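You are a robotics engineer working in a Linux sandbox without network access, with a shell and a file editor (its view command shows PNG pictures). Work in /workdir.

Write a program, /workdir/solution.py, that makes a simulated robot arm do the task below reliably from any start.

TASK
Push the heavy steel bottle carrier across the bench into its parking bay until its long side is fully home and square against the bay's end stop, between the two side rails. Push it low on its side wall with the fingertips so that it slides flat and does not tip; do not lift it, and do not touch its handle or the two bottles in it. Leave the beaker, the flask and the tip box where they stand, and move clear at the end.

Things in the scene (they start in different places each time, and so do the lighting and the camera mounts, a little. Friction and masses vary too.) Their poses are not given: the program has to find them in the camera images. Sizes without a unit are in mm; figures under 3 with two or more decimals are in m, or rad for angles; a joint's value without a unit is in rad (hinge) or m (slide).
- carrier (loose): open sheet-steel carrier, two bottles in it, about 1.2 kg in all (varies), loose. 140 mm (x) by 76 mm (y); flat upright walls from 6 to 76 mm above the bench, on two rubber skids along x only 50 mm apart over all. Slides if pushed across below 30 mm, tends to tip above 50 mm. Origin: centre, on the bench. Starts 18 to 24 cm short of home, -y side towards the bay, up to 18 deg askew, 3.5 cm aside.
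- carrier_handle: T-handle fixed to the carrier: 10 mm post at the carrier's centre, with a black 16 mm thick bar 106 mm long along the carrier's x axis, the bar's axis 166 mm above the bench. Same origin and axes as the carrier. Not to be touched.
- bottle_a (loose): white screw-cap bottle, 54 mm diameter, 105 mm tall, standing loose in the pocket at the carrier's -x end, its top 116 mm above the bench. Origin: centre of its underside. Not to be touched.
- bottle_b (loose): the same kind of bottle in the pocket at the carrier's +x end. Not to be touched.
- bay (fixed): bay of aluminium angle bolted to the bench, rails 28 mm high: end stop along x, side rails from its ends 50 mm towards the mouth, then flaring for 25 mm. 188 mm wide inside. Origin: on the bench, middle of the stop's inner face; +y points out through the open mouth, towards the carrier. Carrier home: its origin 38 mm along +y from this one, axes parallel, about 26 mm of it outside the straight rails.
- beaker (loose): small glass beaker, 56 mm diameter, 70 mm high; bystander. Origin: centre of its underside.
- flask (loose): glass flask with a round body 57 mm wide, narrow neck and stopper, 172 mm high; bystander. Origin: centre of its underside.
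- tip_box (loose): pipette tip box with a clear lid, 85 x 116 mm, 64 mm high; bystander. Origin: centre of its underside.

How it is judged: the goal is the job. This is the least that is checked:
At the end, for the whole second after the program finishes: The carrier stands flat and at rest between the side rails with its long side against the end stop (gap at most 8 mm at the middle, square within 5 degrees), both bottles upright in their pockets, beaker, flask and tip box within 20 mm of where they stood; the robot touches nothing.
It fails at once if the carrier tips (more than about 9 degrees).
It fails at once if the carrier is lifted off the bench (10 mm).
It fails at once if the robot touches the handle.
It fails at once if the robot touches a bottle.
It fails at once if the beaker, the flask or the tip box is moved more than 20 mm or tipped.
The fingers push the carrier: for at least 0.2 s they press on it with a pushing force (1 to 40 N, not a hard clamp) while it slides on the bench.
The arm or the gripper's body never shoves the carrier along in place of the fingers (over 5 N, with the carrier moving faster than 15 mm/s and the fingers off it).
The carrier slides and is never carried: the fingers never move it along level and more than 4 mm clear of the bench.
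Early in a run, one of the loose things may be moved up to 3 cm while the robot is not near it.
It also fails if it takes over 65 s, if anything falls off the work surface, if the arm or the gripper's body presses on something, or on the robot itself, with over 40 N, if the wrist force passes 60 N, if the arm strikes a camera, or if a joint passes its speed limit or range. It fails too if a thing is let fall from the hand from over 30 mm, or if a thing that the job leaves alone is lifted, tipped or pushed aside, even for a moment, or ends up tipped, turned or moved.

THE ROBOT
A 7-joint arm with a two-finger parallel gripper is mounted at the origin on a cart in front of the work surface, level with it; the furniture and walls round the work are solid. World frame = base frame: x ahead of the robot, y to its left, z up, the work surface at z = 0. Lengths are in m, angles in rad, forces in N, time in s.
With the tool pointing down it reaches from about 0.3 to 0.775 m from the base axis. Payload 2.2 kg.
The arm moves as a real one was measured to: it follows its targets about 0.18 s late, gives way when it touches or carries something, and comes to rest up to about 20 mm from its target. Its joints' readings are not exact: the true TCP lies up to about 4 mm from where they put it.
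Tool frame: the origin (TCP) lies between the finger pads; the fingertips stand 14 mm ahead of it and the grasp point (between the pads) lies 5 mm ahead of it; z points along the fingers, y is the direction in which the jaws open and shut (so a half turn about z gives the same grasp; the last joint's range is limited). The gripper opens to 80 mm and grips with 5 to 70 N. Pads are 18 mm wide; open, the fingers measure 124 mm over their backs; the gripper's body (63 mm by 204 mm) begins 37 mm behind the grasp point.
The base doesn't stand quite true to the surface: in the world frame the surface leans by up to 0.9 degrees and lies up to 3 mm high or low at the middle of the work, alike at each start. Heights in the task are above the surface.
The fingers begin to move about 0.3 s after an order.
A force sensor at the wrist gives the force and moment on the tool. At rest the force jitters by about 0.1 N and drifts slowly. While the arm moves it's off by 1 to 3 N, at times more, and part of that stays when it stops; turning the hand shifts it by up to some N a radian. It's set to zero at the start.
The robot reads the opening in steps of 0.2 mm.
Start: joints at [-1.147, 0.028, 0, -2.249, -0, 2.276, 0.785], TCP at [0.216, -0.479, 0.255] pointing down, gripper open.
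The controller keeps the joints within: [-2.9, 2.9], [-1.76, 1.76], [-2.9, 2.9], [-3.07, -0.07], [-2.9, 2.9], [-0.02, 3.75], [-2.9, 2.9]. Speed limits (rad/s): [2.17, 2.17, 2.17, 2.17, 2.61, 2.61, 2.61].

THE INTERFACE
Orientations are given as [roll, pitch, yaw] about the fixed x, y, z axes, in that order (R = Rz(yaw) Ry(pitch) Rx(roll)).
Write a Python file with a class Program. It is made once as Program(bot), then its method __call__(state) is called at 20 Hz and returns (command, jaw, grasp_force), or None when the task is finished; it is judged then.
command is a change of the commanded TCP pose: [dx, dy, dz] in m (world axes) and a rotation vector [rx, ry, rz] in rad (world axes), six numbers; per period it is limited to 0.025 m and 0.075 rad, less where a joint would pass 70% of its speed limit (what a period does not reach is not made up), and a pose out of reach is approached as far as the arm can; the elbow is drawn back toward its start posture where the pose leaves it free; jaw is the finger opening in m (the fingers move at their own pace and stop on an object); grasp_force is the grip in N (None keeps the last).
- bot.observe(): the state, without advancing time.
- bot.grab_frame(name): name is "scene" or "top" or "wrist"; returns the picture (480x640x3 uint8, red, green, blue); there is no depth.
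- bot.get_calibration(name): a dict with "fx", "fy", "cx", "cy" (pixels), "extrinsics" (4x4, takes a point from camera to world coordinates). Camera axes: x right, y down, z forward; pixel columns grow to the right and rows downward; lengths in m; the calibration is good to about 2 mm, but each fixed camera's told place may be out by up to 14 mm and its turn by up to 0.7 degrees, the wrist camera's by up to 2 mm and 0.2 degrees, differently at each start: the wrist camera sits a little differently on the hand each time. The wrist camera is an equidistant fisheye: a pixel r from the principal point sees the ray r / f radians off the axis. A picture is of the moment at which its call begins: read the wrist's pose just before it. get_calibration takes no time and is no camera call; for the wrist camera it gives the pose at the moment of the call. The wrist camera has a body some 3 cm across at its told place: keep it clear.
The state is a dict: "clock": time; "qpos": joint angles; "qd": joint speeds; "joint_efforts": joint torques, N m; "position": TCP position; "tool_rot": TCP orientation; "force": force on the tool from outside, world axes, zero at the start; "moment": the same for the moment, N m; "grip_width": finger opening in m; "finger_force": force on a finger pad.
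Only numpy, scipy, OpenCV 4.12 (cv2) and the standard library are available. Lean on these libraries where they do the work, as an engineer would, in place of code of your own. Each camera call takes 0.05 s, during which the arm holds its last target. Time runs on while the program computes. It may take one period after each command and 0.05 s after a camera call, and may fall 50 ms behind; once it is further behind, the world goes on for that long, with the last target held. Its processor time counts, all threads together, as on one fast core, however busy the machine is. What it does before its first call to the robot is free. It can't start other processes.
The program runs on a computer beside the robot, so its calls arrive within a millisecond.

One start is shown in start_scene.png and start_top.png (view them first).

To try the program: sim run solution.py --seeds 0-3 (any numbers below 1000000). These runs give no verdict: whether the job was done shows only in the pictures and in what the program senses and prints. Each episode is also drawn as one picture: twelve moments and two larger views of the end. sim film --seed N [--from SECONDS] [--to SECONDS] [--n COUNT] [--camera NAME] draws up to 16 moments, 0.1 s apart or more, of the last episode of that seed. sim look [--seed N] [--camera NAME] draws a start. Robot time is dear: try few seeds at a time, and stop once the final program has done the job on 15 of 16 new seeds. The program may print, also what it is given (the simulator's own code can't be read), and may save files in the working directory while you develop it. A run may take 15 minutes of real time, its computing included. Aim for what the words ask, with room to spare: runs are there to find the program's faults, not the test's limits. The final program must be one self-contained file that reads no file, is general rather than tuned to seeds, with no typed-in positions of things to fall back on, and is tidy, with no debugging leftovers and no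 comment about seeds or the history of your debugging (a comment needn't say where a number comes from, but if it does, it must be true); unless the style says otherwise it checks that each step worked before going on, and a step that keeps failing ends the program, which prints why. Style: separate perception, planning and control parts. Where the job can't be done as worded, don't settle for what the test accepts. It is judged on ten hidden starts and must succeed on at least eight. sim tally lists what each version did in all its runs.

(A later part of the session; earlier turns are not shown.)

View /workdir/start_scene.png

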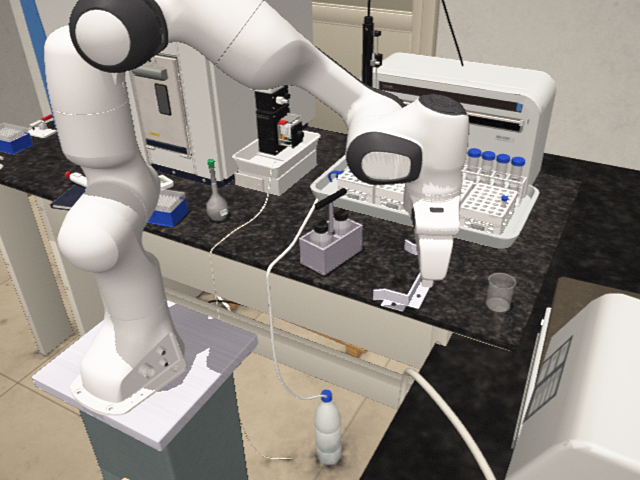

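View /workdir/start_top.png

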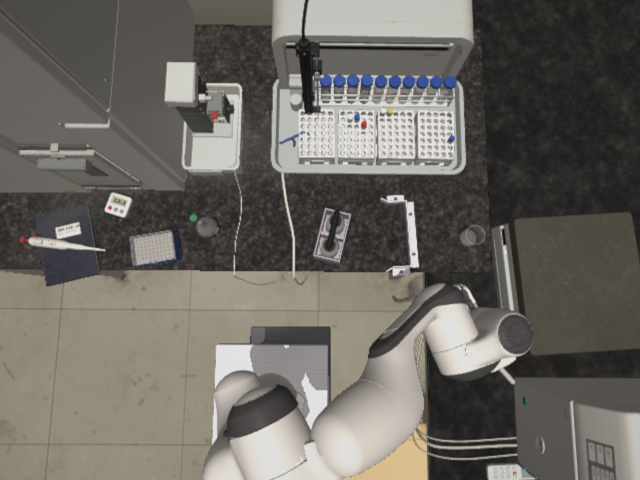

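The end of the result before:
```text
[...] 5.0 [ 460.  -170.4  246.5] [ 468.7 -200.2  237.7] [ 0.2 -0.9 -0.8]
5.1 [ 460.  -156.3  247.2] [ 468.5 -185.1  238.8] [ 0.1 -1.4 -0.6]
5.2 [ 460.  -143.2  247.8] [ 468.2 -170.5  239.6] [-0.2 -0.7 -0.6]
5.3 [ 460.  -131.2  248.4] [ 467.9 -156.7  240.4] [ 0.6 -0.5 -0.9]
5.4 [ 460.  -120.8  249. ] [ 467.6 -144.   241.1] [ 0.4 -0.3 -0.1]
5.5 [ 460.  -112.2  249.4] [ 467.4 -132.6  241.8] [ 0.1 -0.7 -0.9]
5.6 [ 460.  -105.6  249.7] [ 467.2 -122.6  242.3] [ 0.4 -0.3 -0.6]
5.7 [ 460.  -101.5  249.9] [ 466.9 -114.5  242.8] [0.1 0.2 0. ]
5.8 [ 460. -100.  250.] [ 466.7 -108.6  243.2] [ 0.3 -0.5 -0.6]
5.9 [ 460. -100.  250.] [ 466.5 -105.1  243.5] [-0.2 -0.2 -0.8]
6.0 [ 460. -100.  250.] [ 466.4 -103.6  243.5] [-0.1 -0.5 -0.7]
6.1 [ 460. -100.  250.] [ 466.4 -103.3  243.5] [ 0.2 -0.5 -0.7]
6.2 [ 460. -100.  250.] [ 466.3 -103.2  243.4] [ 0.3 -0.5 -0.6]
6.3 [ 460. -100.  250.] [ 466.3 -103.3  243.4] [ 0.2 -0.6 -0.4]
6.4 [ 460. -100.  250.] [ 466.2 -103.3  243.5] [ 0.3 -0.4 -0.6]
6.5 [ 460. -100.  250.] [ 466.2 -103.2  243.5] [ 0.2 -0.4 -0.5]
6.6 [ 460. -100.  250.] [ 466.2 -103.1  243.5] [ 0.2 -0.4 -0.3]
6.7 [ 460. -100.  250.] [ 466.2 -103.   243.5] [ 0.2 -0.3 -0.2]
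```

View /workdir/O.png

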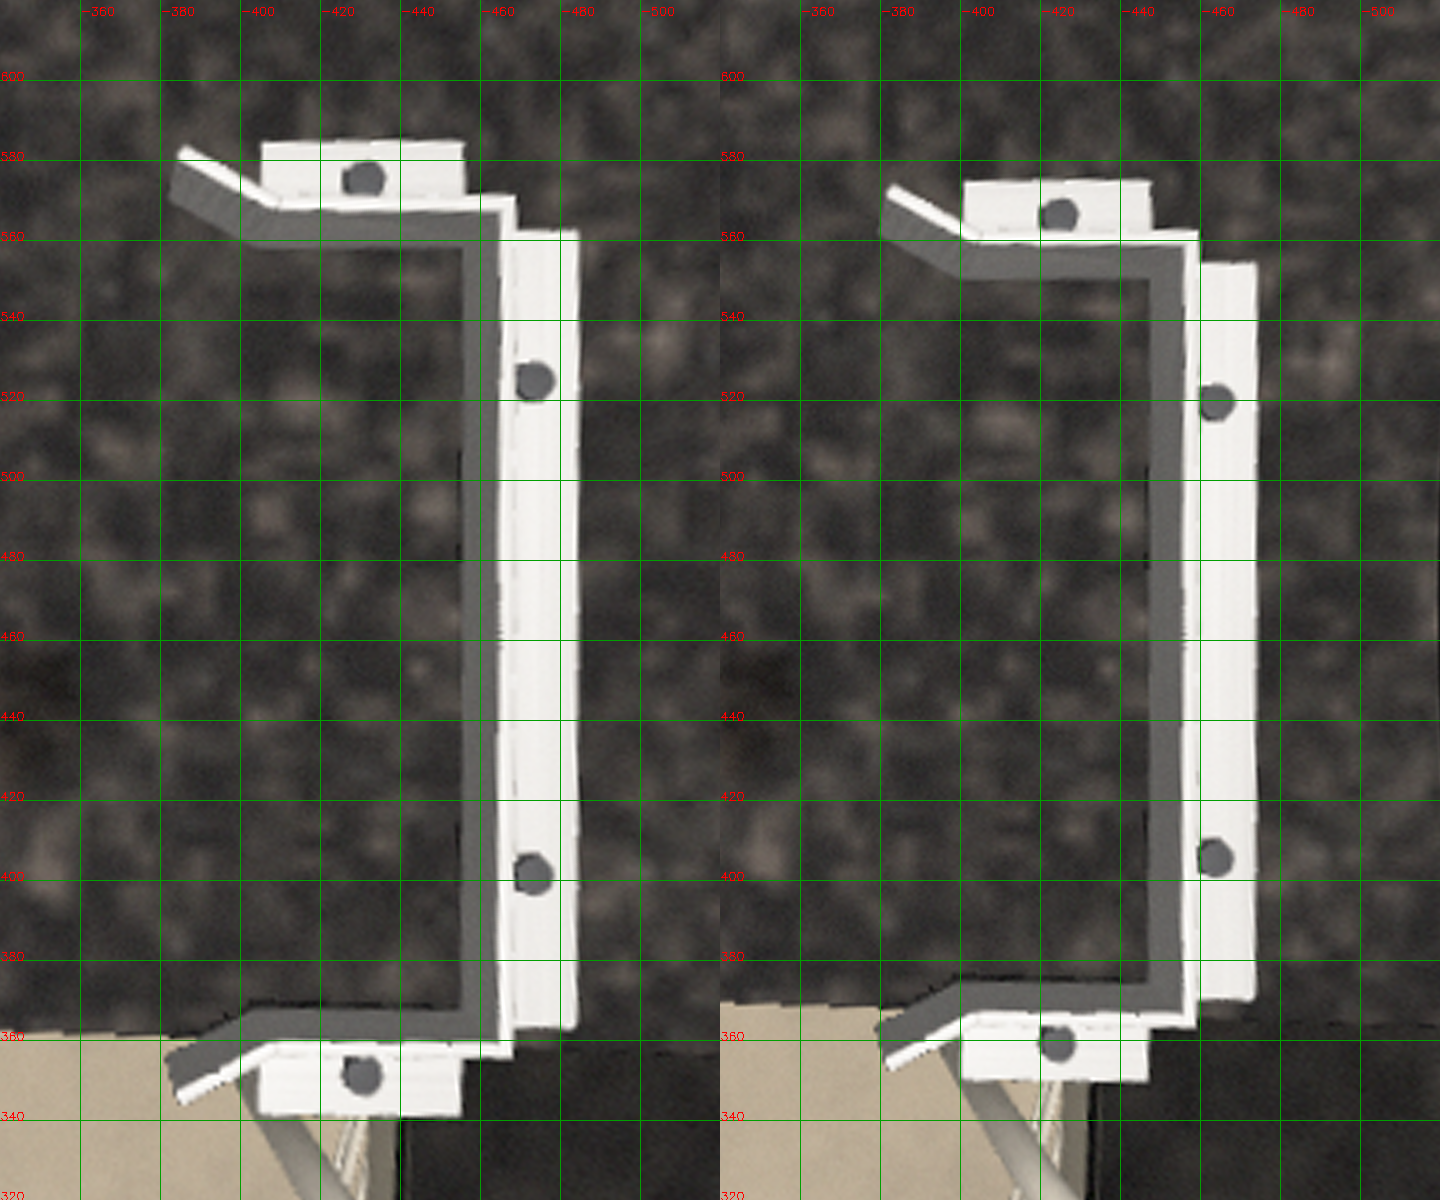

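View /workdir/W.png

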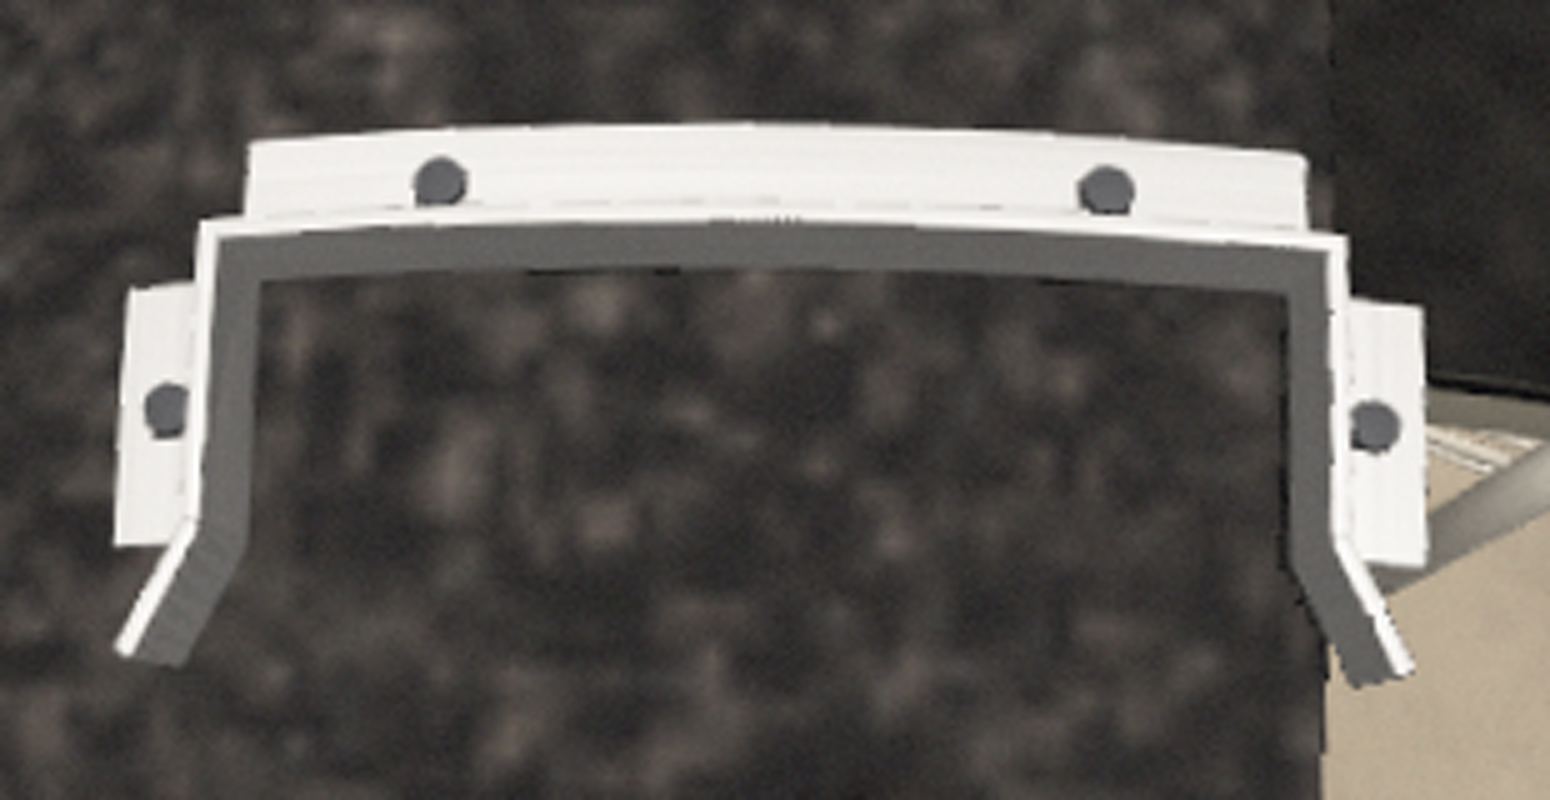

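```bash
cd /workdir; cat > solution.py <<'E'
"""Push the bottle carrier into its bay with two fingertips.

The top camera finds the bay and the carrier roughly, and the wrist camera measures them by
fitting their edges. The fingertips then push low on the carrier's rear wall and steer it onto
the bay's axis until the end stop is felt. The result is checked from above.

An object's pose is (x, y, z, yaw, pitch, roll). The hand's pose is (x, y, z, yaw, tilt, bank),
where x, y, z is the point midway between the leading edges of the two fingertips.
"""
import cv2
import numpy as np
from scipy.optimize import least_squares
from scipy.spatial.transform import Rotation

cv2.setNumThreads(1)

# Carrier and bay, in their own frames (m).
HALF_LENGTH, HALF_WIDTH = 0.070, 0.038
WALL_BOTTOM, WALL_TOP = 0.006, 0.076
BAR_HALF_LENGTH, BAR_HEIGHT, BAR_RADIUS = 0.053, 0.166, 0.008
BAY_HALF_WIDTH, RAIL_LENGTH, RAIL_HEIGHT = 0.094, 0.050, 0.028
FLARE_END = (0.106, 0.072)
FLANGE_WIDTH, SHEET = 0.025, 0.003


class Failure(Exception):
    """A step did not work; the message says why."""


def rotation_of(pose):
    return Rotation.from_euler("ZYX", pose[3:]).as_matrix()


def to_world(pose, points):
    return np.asarray(points, float) @ rotation_of(pose).T + pose[:3]


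def to_local(pose, points):
    return (np.asarray(points, float) - pose[:3]) @ rotation_of(pose)


def turn(vector, angle):
    c, s = np.cos(angle), np.sin(angle)
    return np.array([c * vector[0] - s * vector[1], s * vector[0] + c * vector[1]])


# ---------------------------------------------------------------- perception

class View:
    """One picture with its calibration."""

    def __init__(self, image, calibration, fisheye):
        self.gray = cv2.cvtColor(image, cv2.COLOR_RGB2GRAY).astype(np.float32)
        self.log = cv2.GaussianBlur(np.log(self.gray + 20), (0, 0), 0.8)
        self.usable = np.ones(self.gray.shape, np.uint8)
        self.fisheye = fisheye
        self.focal = np.array([calibration["fx"], calibration["fy"]])
        self.centre = np.array([calibration["cx"], calibration["cy"]])
        extrinsics = np.asarray(calibration["extrinsics"])
        self.rotation, self.position = extrinsics[:3, :3], extrinsics[:3, 3]

    def project(self, points):
        p = (points - self.position) @ self.rotation
        if self.fisheye:
            radius = np.hypot(p[..., 0], p[..., 1]) + 1e-12
            scale = np.arctan2(radius, p[..., 2]) / radius
        else:
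            scale = 1 / p[..., 2]
        return p[..., :2] * scale[..., None] * self.focal + self.centre

    def hide_hand(self, state):
        """Mark the pixels that the fingers and the gripper's body cover."""
        tool = Rotation.from_euler("xyz", state["tool_rot"])
        gap = state["grip_width"] / 2
        fingers = [[(x, side * y, z) for x in (-0.012, 0.012)
                    for y, z in ((gap - 0.002, 0.016), (gap + 0.014, 0.016),
                                 (gap + 0.028, -0.035), (gap - 0.002, -0.035))]
                   for side in (-1, 1)]
        for corners in fingers:
            pixels = self.project(tool.apply(corners) + state["position"])
            cv2.fillConvexPoly(self.usable, cv2.convexHull(np.int32(pixels)), 0)
        body_edge = [(0.018, y, -0.032) for y in np.linspace(-0.11, 0.11, 15)]
        pixels = self.project(tool.apply(body_edge) + state["position"])
        height, width = self.usable.shape
        cv2.fillPoly(self.usable, [np.int32(np.vstack([pixels, [width, height], [0, height]]))], 0)


def sample(image, pixels, interpolation=cv2.INTER_LINEAR):
    """Image values at a 2-D array of pixel positions; zero outside the picture."""
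    return cv2.remap(image, pixels.astype(np.float32), None, interpolation)


def edge_points(segments, spacing):
    """Points along (start, end, towards the brighter side) segments, with both directions."""
    rows = []
    for start, end, bright in segments:
        start, end = np.array(start, float), np.array(end, float)
        length = np.linalg.norm(end - start)
        count = max(int(length / spacing), 2)
        points = start + np.outer((np.arange(count) + 0.5) / count, end - start)
        rows.append(np.stack(np.broadcast_arrays(points, (end - start) / length, bright), 1))
    return np.concatenate(rows).transpose(1, 0, 2)


def carrier_edges(eye):
    """Outline of the carrier's walls against the bench, seen from eye (carrier frame)."""
    low = np.array([-HALF_LENGTH, -HALF_WIDTH, WALL_BOTTOM])
    high = np.array([HALF_LENGTH, HALF_WIDTH, WALL_TOP])
    bounds, facing = (low, high), (eye < low, eye > high)
    segments = []
    for along, a, b in ((0, 1, 2), (1, 0, 2), (2, 0, 1)):
        for i, j in np.ndindex(2, 2):
            if facing[i][a] != facing[j][b]:
                start = low.copy()
                start[a], start[b] = bounds[i][a], bounds[j][b]
                end = start.copy()
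                end[along] = high[along]
                segments.append((start, end, (low + high - start - end) / HALF_LENGTH))
    edges = edge_points(segments, 0.003)
    if eye[2] < BAR_HEIGHT:
        return edges
    points = edges[0]
    at_bar = points + (eye - points) * ((BAR_HEIGHT - points[:, 2:]) / (eye[2] - points[:, 2:]))
    hidden = (np.abs(at_bar[:, :2]) < [BAR_HALF_LENGTH + BAR_RADIUS, 1.5 * BAR_RADIUS]).all(1)
    return edges[:, ~hidden]


def bay_edges(_eye):
    """Edges of the bay's rails and flanges, seen from above its mouth."""
    w, outer = BAY_HALF_WIDTH, BAY_HALF_WIDTH + FLANGE_WIDTH
    segments = [((-w, -FLANGE_WIDTH, SHEET), (w, -FLANGE_WIDTH, SHEET), (0, 1, 0)),
                ((-w, 0, RAIL_HEIGHT), (w, 0, RAIL_HEIGHT), (0, -1, 0)),
                ((-w, 0, 0), (w, 0, 0), (0, 0, 1))]
    for s in (-1, 1):
        segments.append(((s * outer, 0, SHEET), (s * outer, RAIL_LENGTH, SHEET), (-s, 0, 0)))
        for z in (0, RAIL_HEIGHT):
            bend = (s * w, RAIL_LENGTH, z)
            segments += [((s * w, 0, z), bend, (s, 0, 0)),
                         (bend, (s * FLARE_END[0], FLARE_END[1], z), (s, 0, 0))]
    return edge_points(segments, 0.005)


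def project_edges(view, model, pose):
    """A model's edge points, their pixels, and image normals pointing to the brighter side."""
    points, along, bright = model(to_local(pose, view.position))
    pixels, ahead, inside = view.project(
        to_world(pose, [points, points + 1e-3 * along, points + 1e-3 * bright]))
    normals = (ahead - pixels)[:, ::-1] * [1, -1]
    normals /= np.linalg.norm(normals, axis=1, keepdims=True)
    normals *= np.sign(((inside - pixels) * normals).sum(1, keepdims=True))
    return points, pixels, normals


def search_edges(view, model, guess, reach, yaw_reach):
    """The pose on a grid round the guess whose edges show the most contrast."""
    blurred = cv2.GaussianBlur(view.log, (0, 0), 1.5)
    steps = np.arange(-reach, reach + 1e-6, 0.003)
    shifts = np.stack(np.meshgrid(steps, steps, [0.0]), -1).reshape(-1, 3)
    best_score, best = -np.inf, guess
    for yaw in np.arange(-yaw_reach, yaw_reach + 1e-6, 0.04):
        pose = guess + [0, 0, 0, yaw, 0, 0]
        points, _, normals = project_edges(view, model, pose)
        pixels = view.project(to_world(pose, points[::2]) + shifts[:, None])
        contrast = sample(blurred, pixels + 3 * normals[::2]) - sample(blurred, pixels - 3 * normals[::2])
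        scores = (np.clip(contrast, -0.1, 0.5) * sample(view.usable, pixels, cv2.INTER_NEAREST)).mean(1)
        if scores.max() > best_score:
            best_score, best = scores.max(), pose + np.r_[shifts[scores.argmax()], 0, 0, 0]
    return best


def fit_edges(view, model, guess, spread):
    """Refine a pose on the picture's edges; spread is how far each part of the guess is trusted.

    Returns the pose and the share of the visible edge points that agree with it.
    """
    pose, share = guess, 0.0
    for reach in (12, 6, 3):
        points, pixels, normals = project_edges(view, model, pose)
        offsets = np.arange(-reach - 1, reach + 1.1, 0.5)
        lines = pixels[:, None] + offsets[:, None] * normals[:, None]
        profiles = np.exp(sample(view.log, lines))
        rise = profiles[:, 4:] - profiles[:, :-4]
        contrast = np.log(profiles[:, 4:] / profiles[:, :-4])
        offsets = offsets[2:-2]
        peak = rise >= cv2.dilate(rise, np.ones((1, 7), np.uint8))
        strength = peak * np.minimum(contrast, 0.3) * (1 - 0.5 * np.abs(offsets) / reach)
        visible = sample(view.usable, lines, cv2.INTER_NEAREST).all(1)
        found = visible & (strength.max(1) > 0.07)
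        if found.sum() < 20:
            return guess, 0.0
        points, normals = points[found], normals[found]
        targets = pixels[found] + offsets[strength[found].argmax(1), None] * normals

        def misfit(p):
            return ((view.project(to_world(p, points)) - targets) * normals).sum(1)

        def residuals(p):
            robust = misfit(p)
            robust = np.sign(robust) * reach / 4 * np.sqrt(np.log1p((4 * robust / reach) ** 2))
            return np.r_[robust, (p - guess) / spread]

        pose = least_squares(residuals, pose, x_scale=spread, method="lm", max_nfev=50, xtol=1e-4).x
        share = (np.abs(misfit(pose)) < 1.5).sum() / visible.sum()
    return pose, share


PLAN_PIXEL = 0.0025


def match_plan(view, height, shapes, half_size, x_range, y_range, yaws):
    """Find a drawing of bright polygons on the picture rectified to a level plane."""
    xs = np.arange(x_range[0] - half_size, x_range[1] + half_size, PLAN_PIXEL)
    ys = np.arange(y_range[0] - half_size, y_range[1] + half_size, PLAN_PIXEL)
    plan = sample(view.gray, view.project(np.stack(np.meshgrid(xs, ys, [height]), -1)[:, :, 0]))
    half = int(half_size / PLAN_PIXEL)
    best_score, best = -np.inf, None
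    for yaw in yaws:
        drawing = np.zeros((8 * half + 4,) * 2, np.float32)
        for polygon, brightness in shapes:
            corners = turn(np.transpose(polygon), yaw).T * 4 / PLAN_PIXEL + 4 * half + 1.5
            cv2.fillPoly(drawing, [np.int32(np.round(corners))], brightness)
        template = cv2.resize(drawing, None, fx=0.25, fy=0.25, interpolation=cv2.INTER_AREA)
        template = cv2.GaussianBlur(template, (0, 0), 0.8)
        _, score, _, (i, j) = cv2.minMaxLoc(cv2.matchTemplate(plan, template, cv2.TM_CCOEFF_NORMED))
        if score > best_score:
            best_score, best = score, np.array([xs[i + half], ys[j + half], 0, yaw, 0, 0])
    return best, best_score


def box(x0, x1, y0, y1):
    return [(x0, y0), (x1, y0), (x1, y1), (x0, y1)]


def find_bay_from_top(view):
    w, (fx, fy), shift = BAY_HALF_WIDTH, FLARE_END, RAIL_LENGTH / 2
    polygons = [box(-w, w, -FLANGE_WIDTH, 0)]
    for s in (-1, 1):
        polygons += [box(s * w, s * (w + FLANGE_WIDTH), 0, RAIL_LENGTH),
                     [(s * w, RAIL_LENGTH), (s * fx, fy), (s * (fx + 0.005), fy), (s * (w + 0.005), RAIL_LENGTH)]]
    shapes = [(np.array(polygon) - [0, shift], 1.0) for polygon in polygons]
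    pose, score = match_plan(view, SHEET, shapes, 0.125, (0.3, 0.775), (-0.65, 0.65), np.arange(-0.48, 0.49, 0.04))
    if score < 0.35:
        raise Failure("the top camera does not show the bay")
    pose[:3] = to_world(pose, [0, -shift, 0])
    return pose


def find_carrier_from_top(view, bay):
    l, w = HALF_LENGTH, HALF_WIDTH
    shapes = [(box(-l, l, -w, w), 1.0), (box(-l + 0.004, l - 0.004, -w + 0.004, w - 0.004), 0.5),
              (box(-BAR_HALF_LENGTH, BAR_HALF_LENGTH, -0.01, 0.01), 0.0)]
    x, y, _ = to_world(bay, [0, HALF_WIDTH + 0.21, 0])
    pose, score = match_plan(view, WALL_TOP, shapes, 0.09, (x - 0.1, x + 0.1), (y - 0.1, y + 0.1),
                             bay[3] + np.arange(-0.52, 0.53, 0.04))
    if score < 0.35:
        raise Failure("the top camera does not show the carrier in front of the bay")
    return pose


class Perception:
    """Takes the pictures and turns them into poses."""

    SEARCH_SPREAD = np.array([0.02, 0.02, 0.004, 0.2, 0.003, 0.003])
    TRACK_SPREAD = np.array([0.003, 0.003, 0.001, 0.03, 0.001, 0.001])
    MIN_SHARE = 0.45

    def __init__(self, bot):
        self.bot = bot

    def view(self, name):
        state, calibration = self.bot.observe(), self.bot.get_calibration(name)
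        view = View(self.bot.grab_frame(name), calibration, name == "wrist")
        if name == "wrist":
            view.hide_hand(state)
        return view

    def survey(self):
        """Rough poses of the bay and the carrier."""
        view = self.view("top")
        bay = find_bay_from_top(view)
        return bay, find_carrier_from_top(view, bay)

    def measure(self, name, model, guess, reach, yaw_reach):
        """Search for an object round a guess with the wrist camera."""
        view = self.view("wrist")
        pose, share = fit_edges(view, model, search_edges(view, model, guess, reach, yaw_reach), self.SEARCH_SPREAD)
        if share < self.MIN_SHARE:
            raise Failure(f"the wrist camera does not show the {name} clearly ({share:.0%} of its edges)")
        return pose

    def track_carrier(self, guess):
        """The carrier's pose close to a good guess, or None if it is not seen there."""
        pose, share = fit_edges(self.view("wrist"), carrier_edges, guess, self.TRACK_SPREAD)
        return pose if share >= self.MIN_SHARE else None


# ------------------------------------------------------------------ planning

# Tilting keeps the gripper's body behind the wall. Banking lifts the body's far end over the
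# rim of the instrument tray at the back of the bench.
TILT, BANK = np.radians(31), np.radians(12)
OPENING = 0.050
PUSH_HEIGHT = 0.025
TRAVEL_HEIGHT = 0.25
PUSH_SPEED, DOCK_SPEED = 0.030, 0.010
MAX_COURSE, MAX_SIDESLIP, MAX_CURVATURE = np.radians(35), np.radians(17), 9.0
HOME_GAP, HOME_ANGLE = 0.004, np.radians(2.5)


def look_pose(target, behind):
    """Hand pointing down, above the bench and behind a target."""
    return np.r_[to_world(target, [0, behind, 0])[:2], TRAVEL_HEIGHT, target[3], 0, 0]


def wall_pose(carrier, standoff, height):
    """Hand in its pushing attitude, facing the middle of the carrier's rear wall."""
    return np.r_[to_world(carrier, [0, HALF_WIDTH + standoff, height]), carrier[3], TILT, BANK]


def placement(bay, carrier):
    """The carrier's distance aside of the bay's axis, its gap to the stop, and its skew."""
    aside, gap, _ = to_local(bay, to_world(carrier, [0, -HALF_WIDTH, 0]))
    return aside, gap, carrier[3] - bay[3]


def is_home(bay, carrier):
    aside, gap, skew = placement(bay, carrier)
    return abs(aside) < BAY_HALF_WIDTH - HALF_LENGTH + 0.003 and gap < HOME_GAP and abs(skew) < HOME_ANGLE


def steer(aside, skew, remaining):
    """Sideslip angle and curvature that bring the carrier square onto the bay's axis.

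    Both are limited so that the push's line of action stays between the two fingertips.
    """
    course = np.clip(np.arctan(-aside / 0.05), -MAX_COURSE, MAX_COURSE)
    course *= np.clip((remaining - 0.02) / 0.04, 0, 1)
    heading = 0.45 * course * np.clip((remaining - 0.04) / 0.04, 0, 1)
    return (np.clip(course - skew, -MAX_SIDESLIP, MAX_SIDESLIP),
            np.clip((heading - skew) / 0.02, -MAX_CURVATURE, MAX_CURVATURE))


def advance(hand, centre, distance, sideslip, curvature):
    """The hand's pose after taking a carrier centred at centre one step along."""
    pose, angle = hand.copy(), curvature * distance
    pose[:2] = centre + turn(hand[:2] - centre, angle) + turn([0, -distance], hand[3] + sideslip)
    pose[3] += angle
    return pose


# ------------------------------------------------------------------- control

class Arm:
    """Makes the hand follow a reference pose; its motions are generators of commands."""

    TIP = np.array([-0.009, 0.0, 0.014])
    POINTING_DOWN = Rotation.from_matrix([[0, 1, 0], [1, 0, 0], [0, 0, -1]])
    LAG, GAIN = 0.22, 2.5
    BUMP_FORCE = 15.0

    def __init__(self, bot):
        self.bot = bot
        self.jaw = 0.08
        self.reference = self.pose()
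        self.expected = self.reference.copy()
        self.clock = bot.observe()["clock"]
        self.period = 0.05

    def pose(self):
        state = self.bot.observe()
        tool = Rotation.from_euler("xyz", state["tool_rot"])
        yaw, bank, tilt = (tool * self.POINTING_DOWN.inv()).as_euler("ZYX")
        return np.r_[state["position"] + tool.apply(self.TIP), yaw, -tilt, -bank]

    def force(self):
        return np.asarray(self.bot.observe()["force"])

    def _tcp(self, pose):
        tool = Rotation.from_euler("ZYX", [pose[3], -pose[5], -pose[4]]) * self.POINTING_DOWN
        return pose[:3] - tool.apply(self.TIP), tool

    def _change(self, start, end):
        (p0, r0), (p1, r1) = self._tcp(start), self._tcp(end)
        return np.r_[p1 - p0, (r1 * r0.inv()).as_rotvec()]

    def step(self, reference):
        """One command: the reference's change, plus integral action on the arm's offset."""
        now = self.bot.observe()["clock"]
        elapsed, self.clock = now - self.clock, now
        self.period = np.clip(elapsed, 0.05, 0.15)
        self.expected += (self.reference - self.expected) * (1 - np.exp(-elapsed / self.LAG))
        command = self._change(self.reference, reference)
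        command += self.GAIN * min(self.period, 0.1) * self._change(self.pose(), self.expected)
        self.reference = reference.copy()
        return command, self.jaw, 40.0

    def move(self, goal, speed=0.2, tolerance=0.006):
        """Move through free space and settle at the goal."""
        start, rest_force = self.reference.copy(), self.force()
        span = goal - start
        count = int(20 * max(1.5 * np.linalg.norm(span[:3]) / speed, 1.5 * np.abs(span[3:]).max(), 0.5))
        for i in range(1, count + 50):
            u = min(i / count, 1)
            yield self.step(start + span * u * u * (3 - 2 * u))
            if np.linalg.norm(self.force() - rest_force) > self.BUMP_FORCE:
                yield from self._recoil(start)
                raise Failure("the hand bumped into something")
            error = self.pose() - goal
            miss = max(np.linalg.norm(error[:3]), 0.15 * np.abs(error[3:]).max())
            if i > count + 4 and miss < tolerance:
                return
        if miss > tolerance + 0.005:
            raise Failure(f"the arm stays {1000 * miss:.0f} mm from its goal")

    def _recoil(self, towards):
        back = towards - self.reference
        back *= min(1, 0.04 / (np.linalg.norm(back[:3]) + 1e-9)) / 8
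        for _ in range(8):
            yield self.step(self.reference + back)

    def release(self, distance):
        """Draw the fingertips straight back from the wall they press on."""
        goal = self.reference.copy()
        goal[:2] = self.pose()[:2] + turn([0, distance], goal[3])
        for reference in np.linspace(self.reference, goal, 16)[1:]:
            yield self.step(reference)
        yield from self.move(goal)


class Program:
    ATTEMPTS = 3
    LAST_START = 42.0
    DOCK_FORCE, JAM_FORCE = 8.0, 28.0

    def __init__(self, bot):
        self.bot = bot
        self.eyes = Perception(bot)
        self.arm = Arm(bot)
        self.steps = self.run()

    def __call__(self, state):
        return next(self.steps, None)

    def run(self):
        try:
            yield from self.park_carrier()
        except Failure as failure:
            print(f"Giving up: {failure}.")

    def park_carrier(self):
        rough_bay, carrier = self.eyes.survey()
        yield from self.arm.move(look_pose(rough_bay, 0.06))
        bay = yield from self.look("bay", bay_edges, rough_bay, 0.045, 0.08)
        carrier[:4] += bay[:4] - rough_bay[:4]
        for _ in range(self.ATTEMPTS):
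            yield from self.arm.move(look_pose(carrier, 0.04))
            carrier = yield from self.look("carrier", carrier_edges, carrier, 0.045, 0.24)
            try:
                carrier = yield from self.approach(carrier)
                carrier, outcome = yield from self.push(bay, carrier)
            except Failure as failure:
                outcome = str(failure)
            yield from self.withdraw()
            yield from self.arm.move(look_pose(carrier, 0.02))
            carrier = yield from self.look("carrier", carrier_edges, carrier, 0.03, 0.12)
            aside, gap, skew = placement(bay, carrier)
            print(f"{outcome}; gap {1000 * gap:.1f} mm, skew {np.degrees(skew):.1f} deg, {1000 * aside:.1f} mm aside")
            if is_home(bay, carrier) or self.bot.observe()["clock"] > self.LAST_START:
                break
        yield from self.arm.move(look_pose(carrier, 0.12) + [0, 0, 0.05, 0, 0, 0], tolerance=0.015)
        if not is_home(bay, carrier):
            raise Failure("the carrier is not home and there are no tries left")
        print("The carrier is home.")

    def look(self, name, model, guess, reach, yaw_reach):
        """Measure an object, trying again from slightly shifted viewpoints."""
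        for shift in ([0.02, 0.02], [-0.04, 0.0]):
            try:
                return self.eyes.measure(name, model, guess, reach, yaw_reach)
            except Failure:
                yield from self.arm.move(self.arm.reference + np.r_[shift, 0, 0, 0, 0])
        return self.eyes.measure(name, model, guess, reach, yaw_reach)

    def approach(self, carrier):
        """Come down behind the carrier in stages, measuring it afresh at each."""
        self.arm.jaw = 0.08
        yield from self.arm.move(wall_pose(carrier, 0.05, 0.2), tolerance=0.015)
        yield from self.arm.move(wall_pose(carrier, 0.05, 0.10))
        carrier = self.eyes.measure("carrier", carrier_edges, carrier, 0.036, 0.16)
        self.arm.jaw = OPENING
        yield from self.arm.move(wall_pose(carrier, 0.025, PUSH_HEIGHT + 0.018), speed=0.08, tolerance=0.003)
        carrier = self.eyes.measure("carrier", carrier_edges, carrier, 0.009, 0.04)
        yield from self.arm.move(wall_pose(carrier, 0.008, PUSH_HEIGHT), speed=0.04, tolerance=0.002)
        return self.eyes.measure("carrier", carrier_edges, carrier, 0.003, 0.0)

    def push(self, bay, carrier):
        """Push and steer until the carrier meets resistance; returns its last pose and the reason."""
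        arm = self.arm
        rest_force, drag = arm.force(), []
        hand = arm.pose()
        seen_at = looked_at = arm.clock
        while True:
            previous, hand = hand, arm.pose()
            offset = turn(carrier[:2] - previous[:2], -previous[3])
            touching = -offset[1] < HALF_WIDTH + 0.003
            if touching:
                carrier = carrier.copy()
                carrier[:2] = hand[:2] + turn(offset, hand[3])
                carrier[3] += hand[3] - previous[3]
            if arm.clock - looked_at > 0.17:
                looked_at = arm.clock
                tracked = self.eyes.track_carrier(carrier)
                if tracked is not None:
                    carrier, seen_at = tracked, arm.clock
                elif arm.clock - seen_at > 1.5:
                    return carrier, "lost sight of the carrier"
            gap = placement(bay, carrier)[1]
            force = turn(arm.force() - rest_force, -hand[3])[1]
            if touching and gap > 0.012:
                drag.append(force)
            if gap < 0.008 and force > (np.median(drag[-30:]) if drag else 10.0) + self.DOCK_FORCE:
                return carrier, "felt the end stop"
            if np.linalg.norm(arm.force() - rest_force) > self.JAM_FORCE:
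                return carrier, "met too much resistance"
            if gap < -0.012 or arm.clock > 56:
                return carrier, "did not feel the end stop"

            offset = turn(carrier[:2] - hand[:2], -hand[3])
            if abs(offset[0]) > 0.025:
                return carrier, "the fingers slipped along the wall"
            centre = arm.reference[:2] + turn(offset, arm.reference[3])
            aside = turn(centre - bay[:2], -bay[3])[0]
            sideslip, curvature = steer(aside, arm.reference[3] - bay[3], gap) if touching else (0, 0)
            speed = np.interp(gap, [0.01, 0.035], [DOCK_SPEED, PUSH_SPEED]) if len(drag) > 5 else DOCK_SPEED
            reference = advance(arm.reference, centre, speed * arm.period, sideslip, curvature)
            reference[2] += np.clip(carrier[2] + PUSH_HEIGHT - reference[2], -0.002, 0.002) * arm.period
            yield arm.step(reference)

    def withdraw(self):
        """Back off the wall, then rise above the handle."""
        yield from self.arm.release(0.03)
        above = self.arm.reference.copy()
        above[2] = TRAVEL_HEIGHT - 0.03
        yield from self.arm.move(above, tolerance=0.015)
E
cat > t1.py <<'E'
import pickle,glob,time,cv2,numpy as np,solution as S
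np.set_printoptions(precision=4,suppress=True,linewidth=150)
mp=S.match_plan
def m2(*a):
    r=mp(*a);print('  score %.2f'%r[1],end='');return r
S.match_plan=m2
for f in sorted(glob.glob('cap/*.pkl')):
    d=pickle.load(open(f,'rb'));t=time.time()
    v=S.View(d['top'],d['top_c'],False);b=S.find_bay_from_top(v);c=S.find_carrier_from_top(v,b)
    print(b[:4],c[:4],np.array(S.placement(b,c)),round(time.time()-t,2))
fr,log=pickle.load(open(glob.glob('ex_*.pkl')[0],'rb'))
d=fr[0];v=S.View(d['top'],d['top_c'],False);b=S.find_bay_from_top(v);c=S.find_carrier_from_top(v,b);print(b,c)
ims=[]
for i,m,g in((1,S.bay_edges,b),(2,S.carrier_edges,c),(3,S.carrier_edges,c),(4,S.carrier_edges,c)):
    d=fr[i];v=S.View(d['wrist'],d['wrist_c'],True);v.hide_hand(d['st']);t=time.time()
    p0=S.search_edges(v,m,g,.045,.16);t1=time.time();p,s=S.fit_edges(v,m,p0,S.Perception.SEARCH_SPREAD);print(p0,p,s,t1-t,time.time()-t1)
    im=d['wrist'][:,:,::-1].copy();im[v.usable==0]//=2;im=cv2.resize(im,None,fx=1.5,fy=1.5)
    for q in S.project_edges(v,m,p)[1]:cv2.circle(im,tuple(np.int32(q*1.5+.75)),1,(0,0,255),-1)
    ims.append(im)
cv2.imwrite('W.png',np.vstack([np.hstack(ims[:2]),np.hstack(ims[2:])]))
E
python3 t1.py
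```

View /workdir/W.png

```text
  score 0.89  score 0.84[ 0.487  -0.4448  0.     -0.12  ] [ 0.5242 -0.1786  0.     -0.4   ] [-0.0054  0.2322 -0.28  ] 0.12
  score 0.89  score 0.74[ 0.4685 -0.465   0.      0.04  ] [ 0.4336 -0.2147  0.     -0.16  ] [-0.0324  0.2143 -0.2   ] 0.1
  score 0.93  score 0.60[ 0.4755 -0.3698  0.      0.12  ] [ 0.4333 -0.1261  0.      0.08  ] [-0.0142  0.209  -0.04  ] 0.11
  score 0.94  score 0.71[ 0.4985 -0.4497  0.     -0.16  ] [ 0.5505 -0.1773  0.     -0.04  ] [0.0125 0.2394 0.12  ] 0.11
  score 0.94  score 0.76[ 0.498  -0.3999  0.     -0.08  ] [ 0.4853 -0.1552  0.     -0.36  ] [-0.0427  0.2064 -0.28  ] 0.11
  score 0.94  score 0.77[ 0.4935 -0.4222  0.     -0.16  ] [ 0.5305 -0.1798  0.     -0.32  ] [-0.0081  0.2076 -0.16  ] 0.1
  score 0.89  score 0.74[ 0.4685 -0.465   0.      0.04    0.      0.    ] [ 0.4336 -0.2147  0.     -0.16    0.      0.    ]
[ 0.4625 -0.456   0.     -0.      0.      0.    ] [ 0.4627 -0.454   0.007  -0.0026 -0.     -0.0051] 0.7905759162303665 0.06752252578735352 0.013241291046142578
[ 0.4306 -0.2087  0.     -0.2     0.      0.    ] [ 0.4314 -0.208   0.0014 -0.2071  0.0004 -0.0002] 0.8015873015873016 0.04665827751159668 0.015623092651367188
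[ 0.4306 -0.2447  0.     -0.2     0.      0.    ] [ 0.4317 -0.2451  0.0004 -0.2182 -0.0008  0.0005] 0.6382978723404256 0.06738567352294922 0.017848730087280273
[ 0.4306 -0.2057  0.     -0.24    0.      0.    ] [ 0.4311 -0.2026  0.0036 -0.209  -0.0014  0.0007] 0.8031496062992126 0.06761813163757324 0.00993800163269043
```

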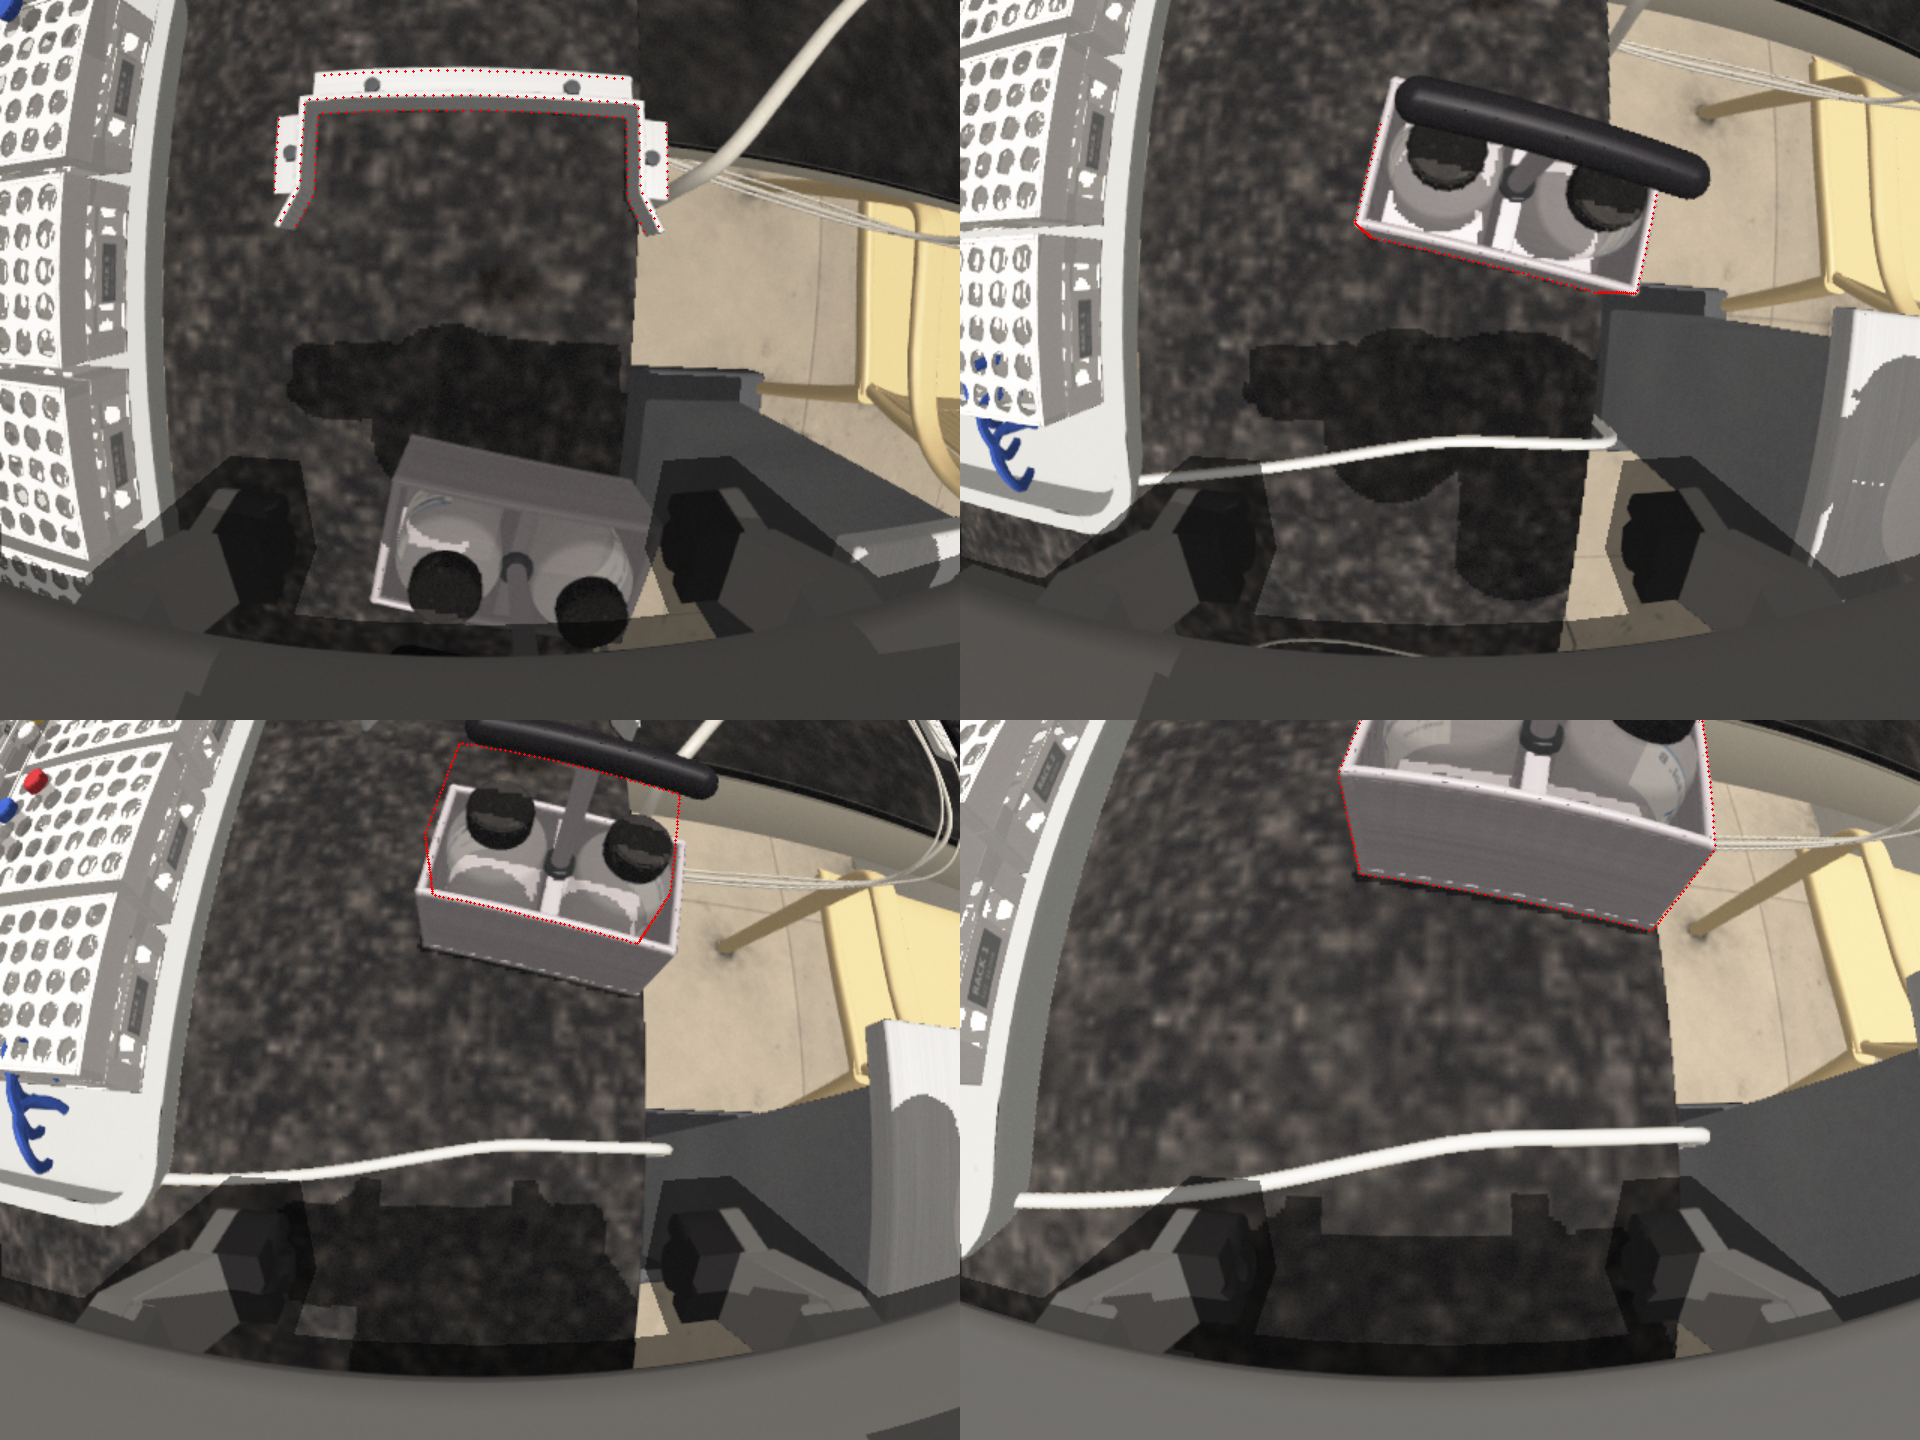

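```bash
cd /workdir; python3 - <<'E'
s=open('solution.py').read()
def rep(a,b):
    global s
    assert s.count(a)==1,a
    s=s.replace(a,b)
rep('''for x in (-0.012, 0.012)
                    for y, z in ((gap - 0.002, 0.016), (gap + 0.014, 0.016),
                                 (gap + 0.028, -0.035), (gap - 0.002, -0.035))]''','''for x in (-0.011, 0.011)
                    for y, z in ((gap - 0.001, 0.015), (gap + 0.011, 0.015),
                                 (gap + 0.026, -0.035), (gap - 0.001, -0.035))]''')
rep("(0.018, y, -0.032)","(0.016, y, -0.032)")
rep('''"""Outline of the carrier's walls against the bench, seen from eye (carrier frame)."""''','''"""The outline of the carrier and the near edge of its rim, seen from eye (carrier frame)."""''')
rep('''            if facing[i][a] != facing[j][b]:
                start = low.copy()
                start[a], start[b] = bounds[i][a], bounds[j][b]
                end = start.copy()
                end[along] = high[along]
                segments.append(''','''            near_rim = along == 0 and j == 1 and facing[j][b] and abs(eye[1]) > 2 * HALF_WIDTH
            if facing[i][a] != facing[j][b] or near_rim:
                start = low.copy()
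                start[a], start[b] = bounds[i][a], bounds[j][b]
                end = start.copy()
                end[along] = high[along]
                segments.append(''')
rep('''segments.append((start, end, (low + high - start - end) / HALF_LENGTH))''','''inward = (low + high - start - end) / HALF_LENGTH
                if near_rim and facing[i][a]:
                    inward[2] = 0
                segments.append((start, end, inward))''')
rep('''    """A model's edge points, their pixels, and image normals pointing to the brighter side."""''','''    """A model's edge points, their pixels, image normals to the brighter side, and which are upright.

    Upright edges may stand against the floor or other bright things, so either side may be brighter.
    """''')
rep("    return points, pixels, normals\n","    return points, pixels, normals, np.abs(along[:, 2]) > 0.5\n")
a=s.index("def search_edges");b=s.index("def fit_edges")
s=s[:a]+'''def search_edges(view, model, guess, reach, yaw_reach):
    """The few distinct poses on a grid round the guess whose edges show the most contrast."""
    blurred = cv2.GaussianBlur(view.log, (0, 0), 1.2)
    steps = np.arange(-reach, reach + 1e-6, 0.003)
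    shifts = np.stack(np.meshgrid(steps, steps, [0.0]), -1).reshape(-1, 3)
    yaws = np.arange(-yaw_reach, yaw_reach + 1e-6, 0.04)
    scores = []
    for yaw in yaws:
        pose = guess + [0, 0, 0, yaw, 0, 0]
        points, _, normals, upright = (part[::2] for part in project_edges(view, model, pose))
        pixels = view.project(to_world(pose, points) + shifts[:, None])
        contrast = sample(blurred, pixels + 3 * normals) - sample(blurred, pixels - 3 * normals)
        contrast = np.clip(np.where(upright, np.abs(contrast), contrast), 0, 1)
        scores.append((contrast * sample(view.usable, pixels, cv2.INTER_NEAREST)).mean(1))
    best_yaws, scores = yaws[np.argmax(scores, 0)], np.max(scores, 0)
    candidates = []
    while len(candidates) < 4 and scores.max() > 0:
        best = scores.argmax()
        candidates.append(guess + np.r_[shifts[best], best_yaws[best], 0, 0])
        scores[np.linalg.norm(shifts - shifts[best], axis=1) < 0.011] = 0
    return candidates


'''+s[b:]
rep("points, pixels, normals = project_edges(view, model, pose)\n        offsets","points, pixels, normals, upright = project_edges(view, model, pose)\n        offsets")
rep("        offsets = offsets[2:-2]\n","        rise[upright], contrast[upright] = np.abs(rise[upright]), np.abs(contrast[upright])\n        offsets = offsets[2:-2]\n")
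rep('''        pose, share = fit_edges(view, model, search_edges(view, model, guess, reach, yaw_reach), self.SEARCH_SPREAD)
''','''        fits = [fit_edges(view, model, start, self.SEARCH_SPREAD)
                for start in [guess] + search_edges(view, model, guess, reach, yaw_reach)]
        pose, share = max(fits, key=lambda fit: fit[1])
''')
open('solution.py','w').write(s)
t=open('t1.py').read()
t=t.replace("p0=S.search_edges(v,m,g,.045,.16);t1=time.time();p,s=S.fit_edges(v,m,p0,S.Perception.SEARCH_SPREAD);print(p0,p,s,t1-t,time.time()-t1)","F=[S.fit_edges(v,m,p0,S.Perception.SEARCH_SPREAD) for p0 in S.search_edges(v,m,g,.045,.16)];print(i);[print(*f) for f in F];p=max(F,key=lambda f:f[1])[0]")
t+='''
d=fr[1];v=S.View(d['wrist'],d['wrist_c'],True)
def inner(e):
    E=S.bay_edges(e);P=E[0];return E[:,(P[:,2]!=S.SHEET)&(P[:,1]<.05)]
p,s=S.fit_edges(v,inner,np.array([.4627,-.454,.005,0,0,0]),S.Perception.SEARCH_SPREAD);print(p,s)
for name,f in (('stop',lambda u:(0.02,-u,.003)),('+side',lambda u:(.094+u,.01,.003)),('-side',lambda u:(-.094-u,.01,.003))):
    us=np.arange(.02,.034,.001);print(name,S.sample(v.gray,v.project(S.to_world(p,[[f(u) for u in us]])))[0].round())
'''
open('t1.py','w').write(t)
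E
python3 t1.py
```

```text
  score 0.89  score 0.84[ 0.487  -0.4448  0.     -0.12  ] [ 0.5242 -0.1786  0.     -0.4   ] [-0.0054  0.2322 -0.28  ] 0.1
  score 0.89  score 0.74[ 0.4685 -0.465   0.      0.04  ] [ 0.4336 -0.2147  0.     -0.16  ] [-0.0324  0.2143 -0.2   ] 0.11
  score 0.93  score 0.60[ 0.4755 -0.3698  0.      0.12  ] [ 0.4333 -0.1261  0.      0.08  ] [-0.0142  0.209  -0.04  ] 0.1
  score 0.94  score 0.71[ 0.4985 -0.4497  0.     -0.16  ] [ 0.5505 -0.1773  0.     -0.04  ] [0.0125 0.2394 0.12  ] 0.1
  score 0.94  score 0.76[ 0.498  -0.3999  0.     -0.08  ] [ 0.4853 -0.1552  0.     -0.36  ] [-0.0427  0.2064 -0.28  ] 0.1
  score 0.94  score 0.77[ 0.4935 -0.4222  0.     -0.16  ] [ 0.5305 -0.1798  0.     -0.32  ] [-0.0081  0.2076 -0.16  ] 0.1
  score 0.89  score 0.74[ 0.4685 -0.465   0.      0.04    0.      0.    ] [ 0.4336 -0.2147  0.     -0.16    0.      0.    ]
1
[ 0.4627 -0.454   0.007  -0.0026 -0.     -0.0051] 0.7905759162303665
[ 0.471  -0.4529  0.0109 -0.008   0.0002 -0.0039] 0.5549738219895288
[ 0.4585 -0.4587 -0.0069 -0.0041  0.0015 -0.0029] 0.6073298429319371
[ 0.4744 -0.4562  0.0008 -0.0049  0.0002 -0.0035] 0.45549738219895286
2
[ 0.4305 -0.2129  0.0015 -0.208  -0.0003 -0.0009] 0.7890625
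[ 0.4216 -0.2108  0.0047 -0.2067  0.0002 -0.0006] 0.5703125
[ 0.4419 -0.2146  0.0093 -0.2085  0.0005 -0.0016] 0.5859375
[ 0.4064 -0.2071 -0.0081 -0.1306 -0.0007  0.001 ] 0.3088235294117647
3
[ 0.4348 -0.2064  0.0029 -0.2092 -0.003   0.0003] 0.8760683760683761
[ 0.4317 -0.2451  0.0004 -0.218  -0.001  -0.0002] 0.5299145299145299
[ 0.427  -0.2428  0.0021 -0.2167 -0.0014 -0.0003] 0.5726495726495726
[ 0.4419 -0.2465  0.0015 -0.218  -0.0006 -0.0001] 0.47435897435897434
4
[ 0.4313 -0.2026  0.0037 -0.2099 -0.003   0.0047] 0.9709302325581395
[ 0.4172 -0.1978  0.0064 -0.2134 -0.0006  0.0003] 0.5287356321839081
[ 0.4482 -0.2043  0.0068 -0.2098 -0.     -0.0006] 0.5714285714285714
[ 0.4087 -0.1952  0.0075 -0.2144  0.0005 -0.0023] 0.48863636363636365
[ 0.4627 -0.4538  0.0072 -0.0039  0.0003 -0.0027] 1.0
stop [239. 239. 238. 238. 239. 238. 237. 209.  80.  56.  58.  61.  64.  64.  66.]
+side [234. 235. 234. 231. 230. 193.  78.  59.  60.  68.  69.  68.  69.  72.  69.]
-side [237. 238. 238. 237. 238. 196.  38.  39.  40.  43.  44.  40.  39.  41.  41.]
```

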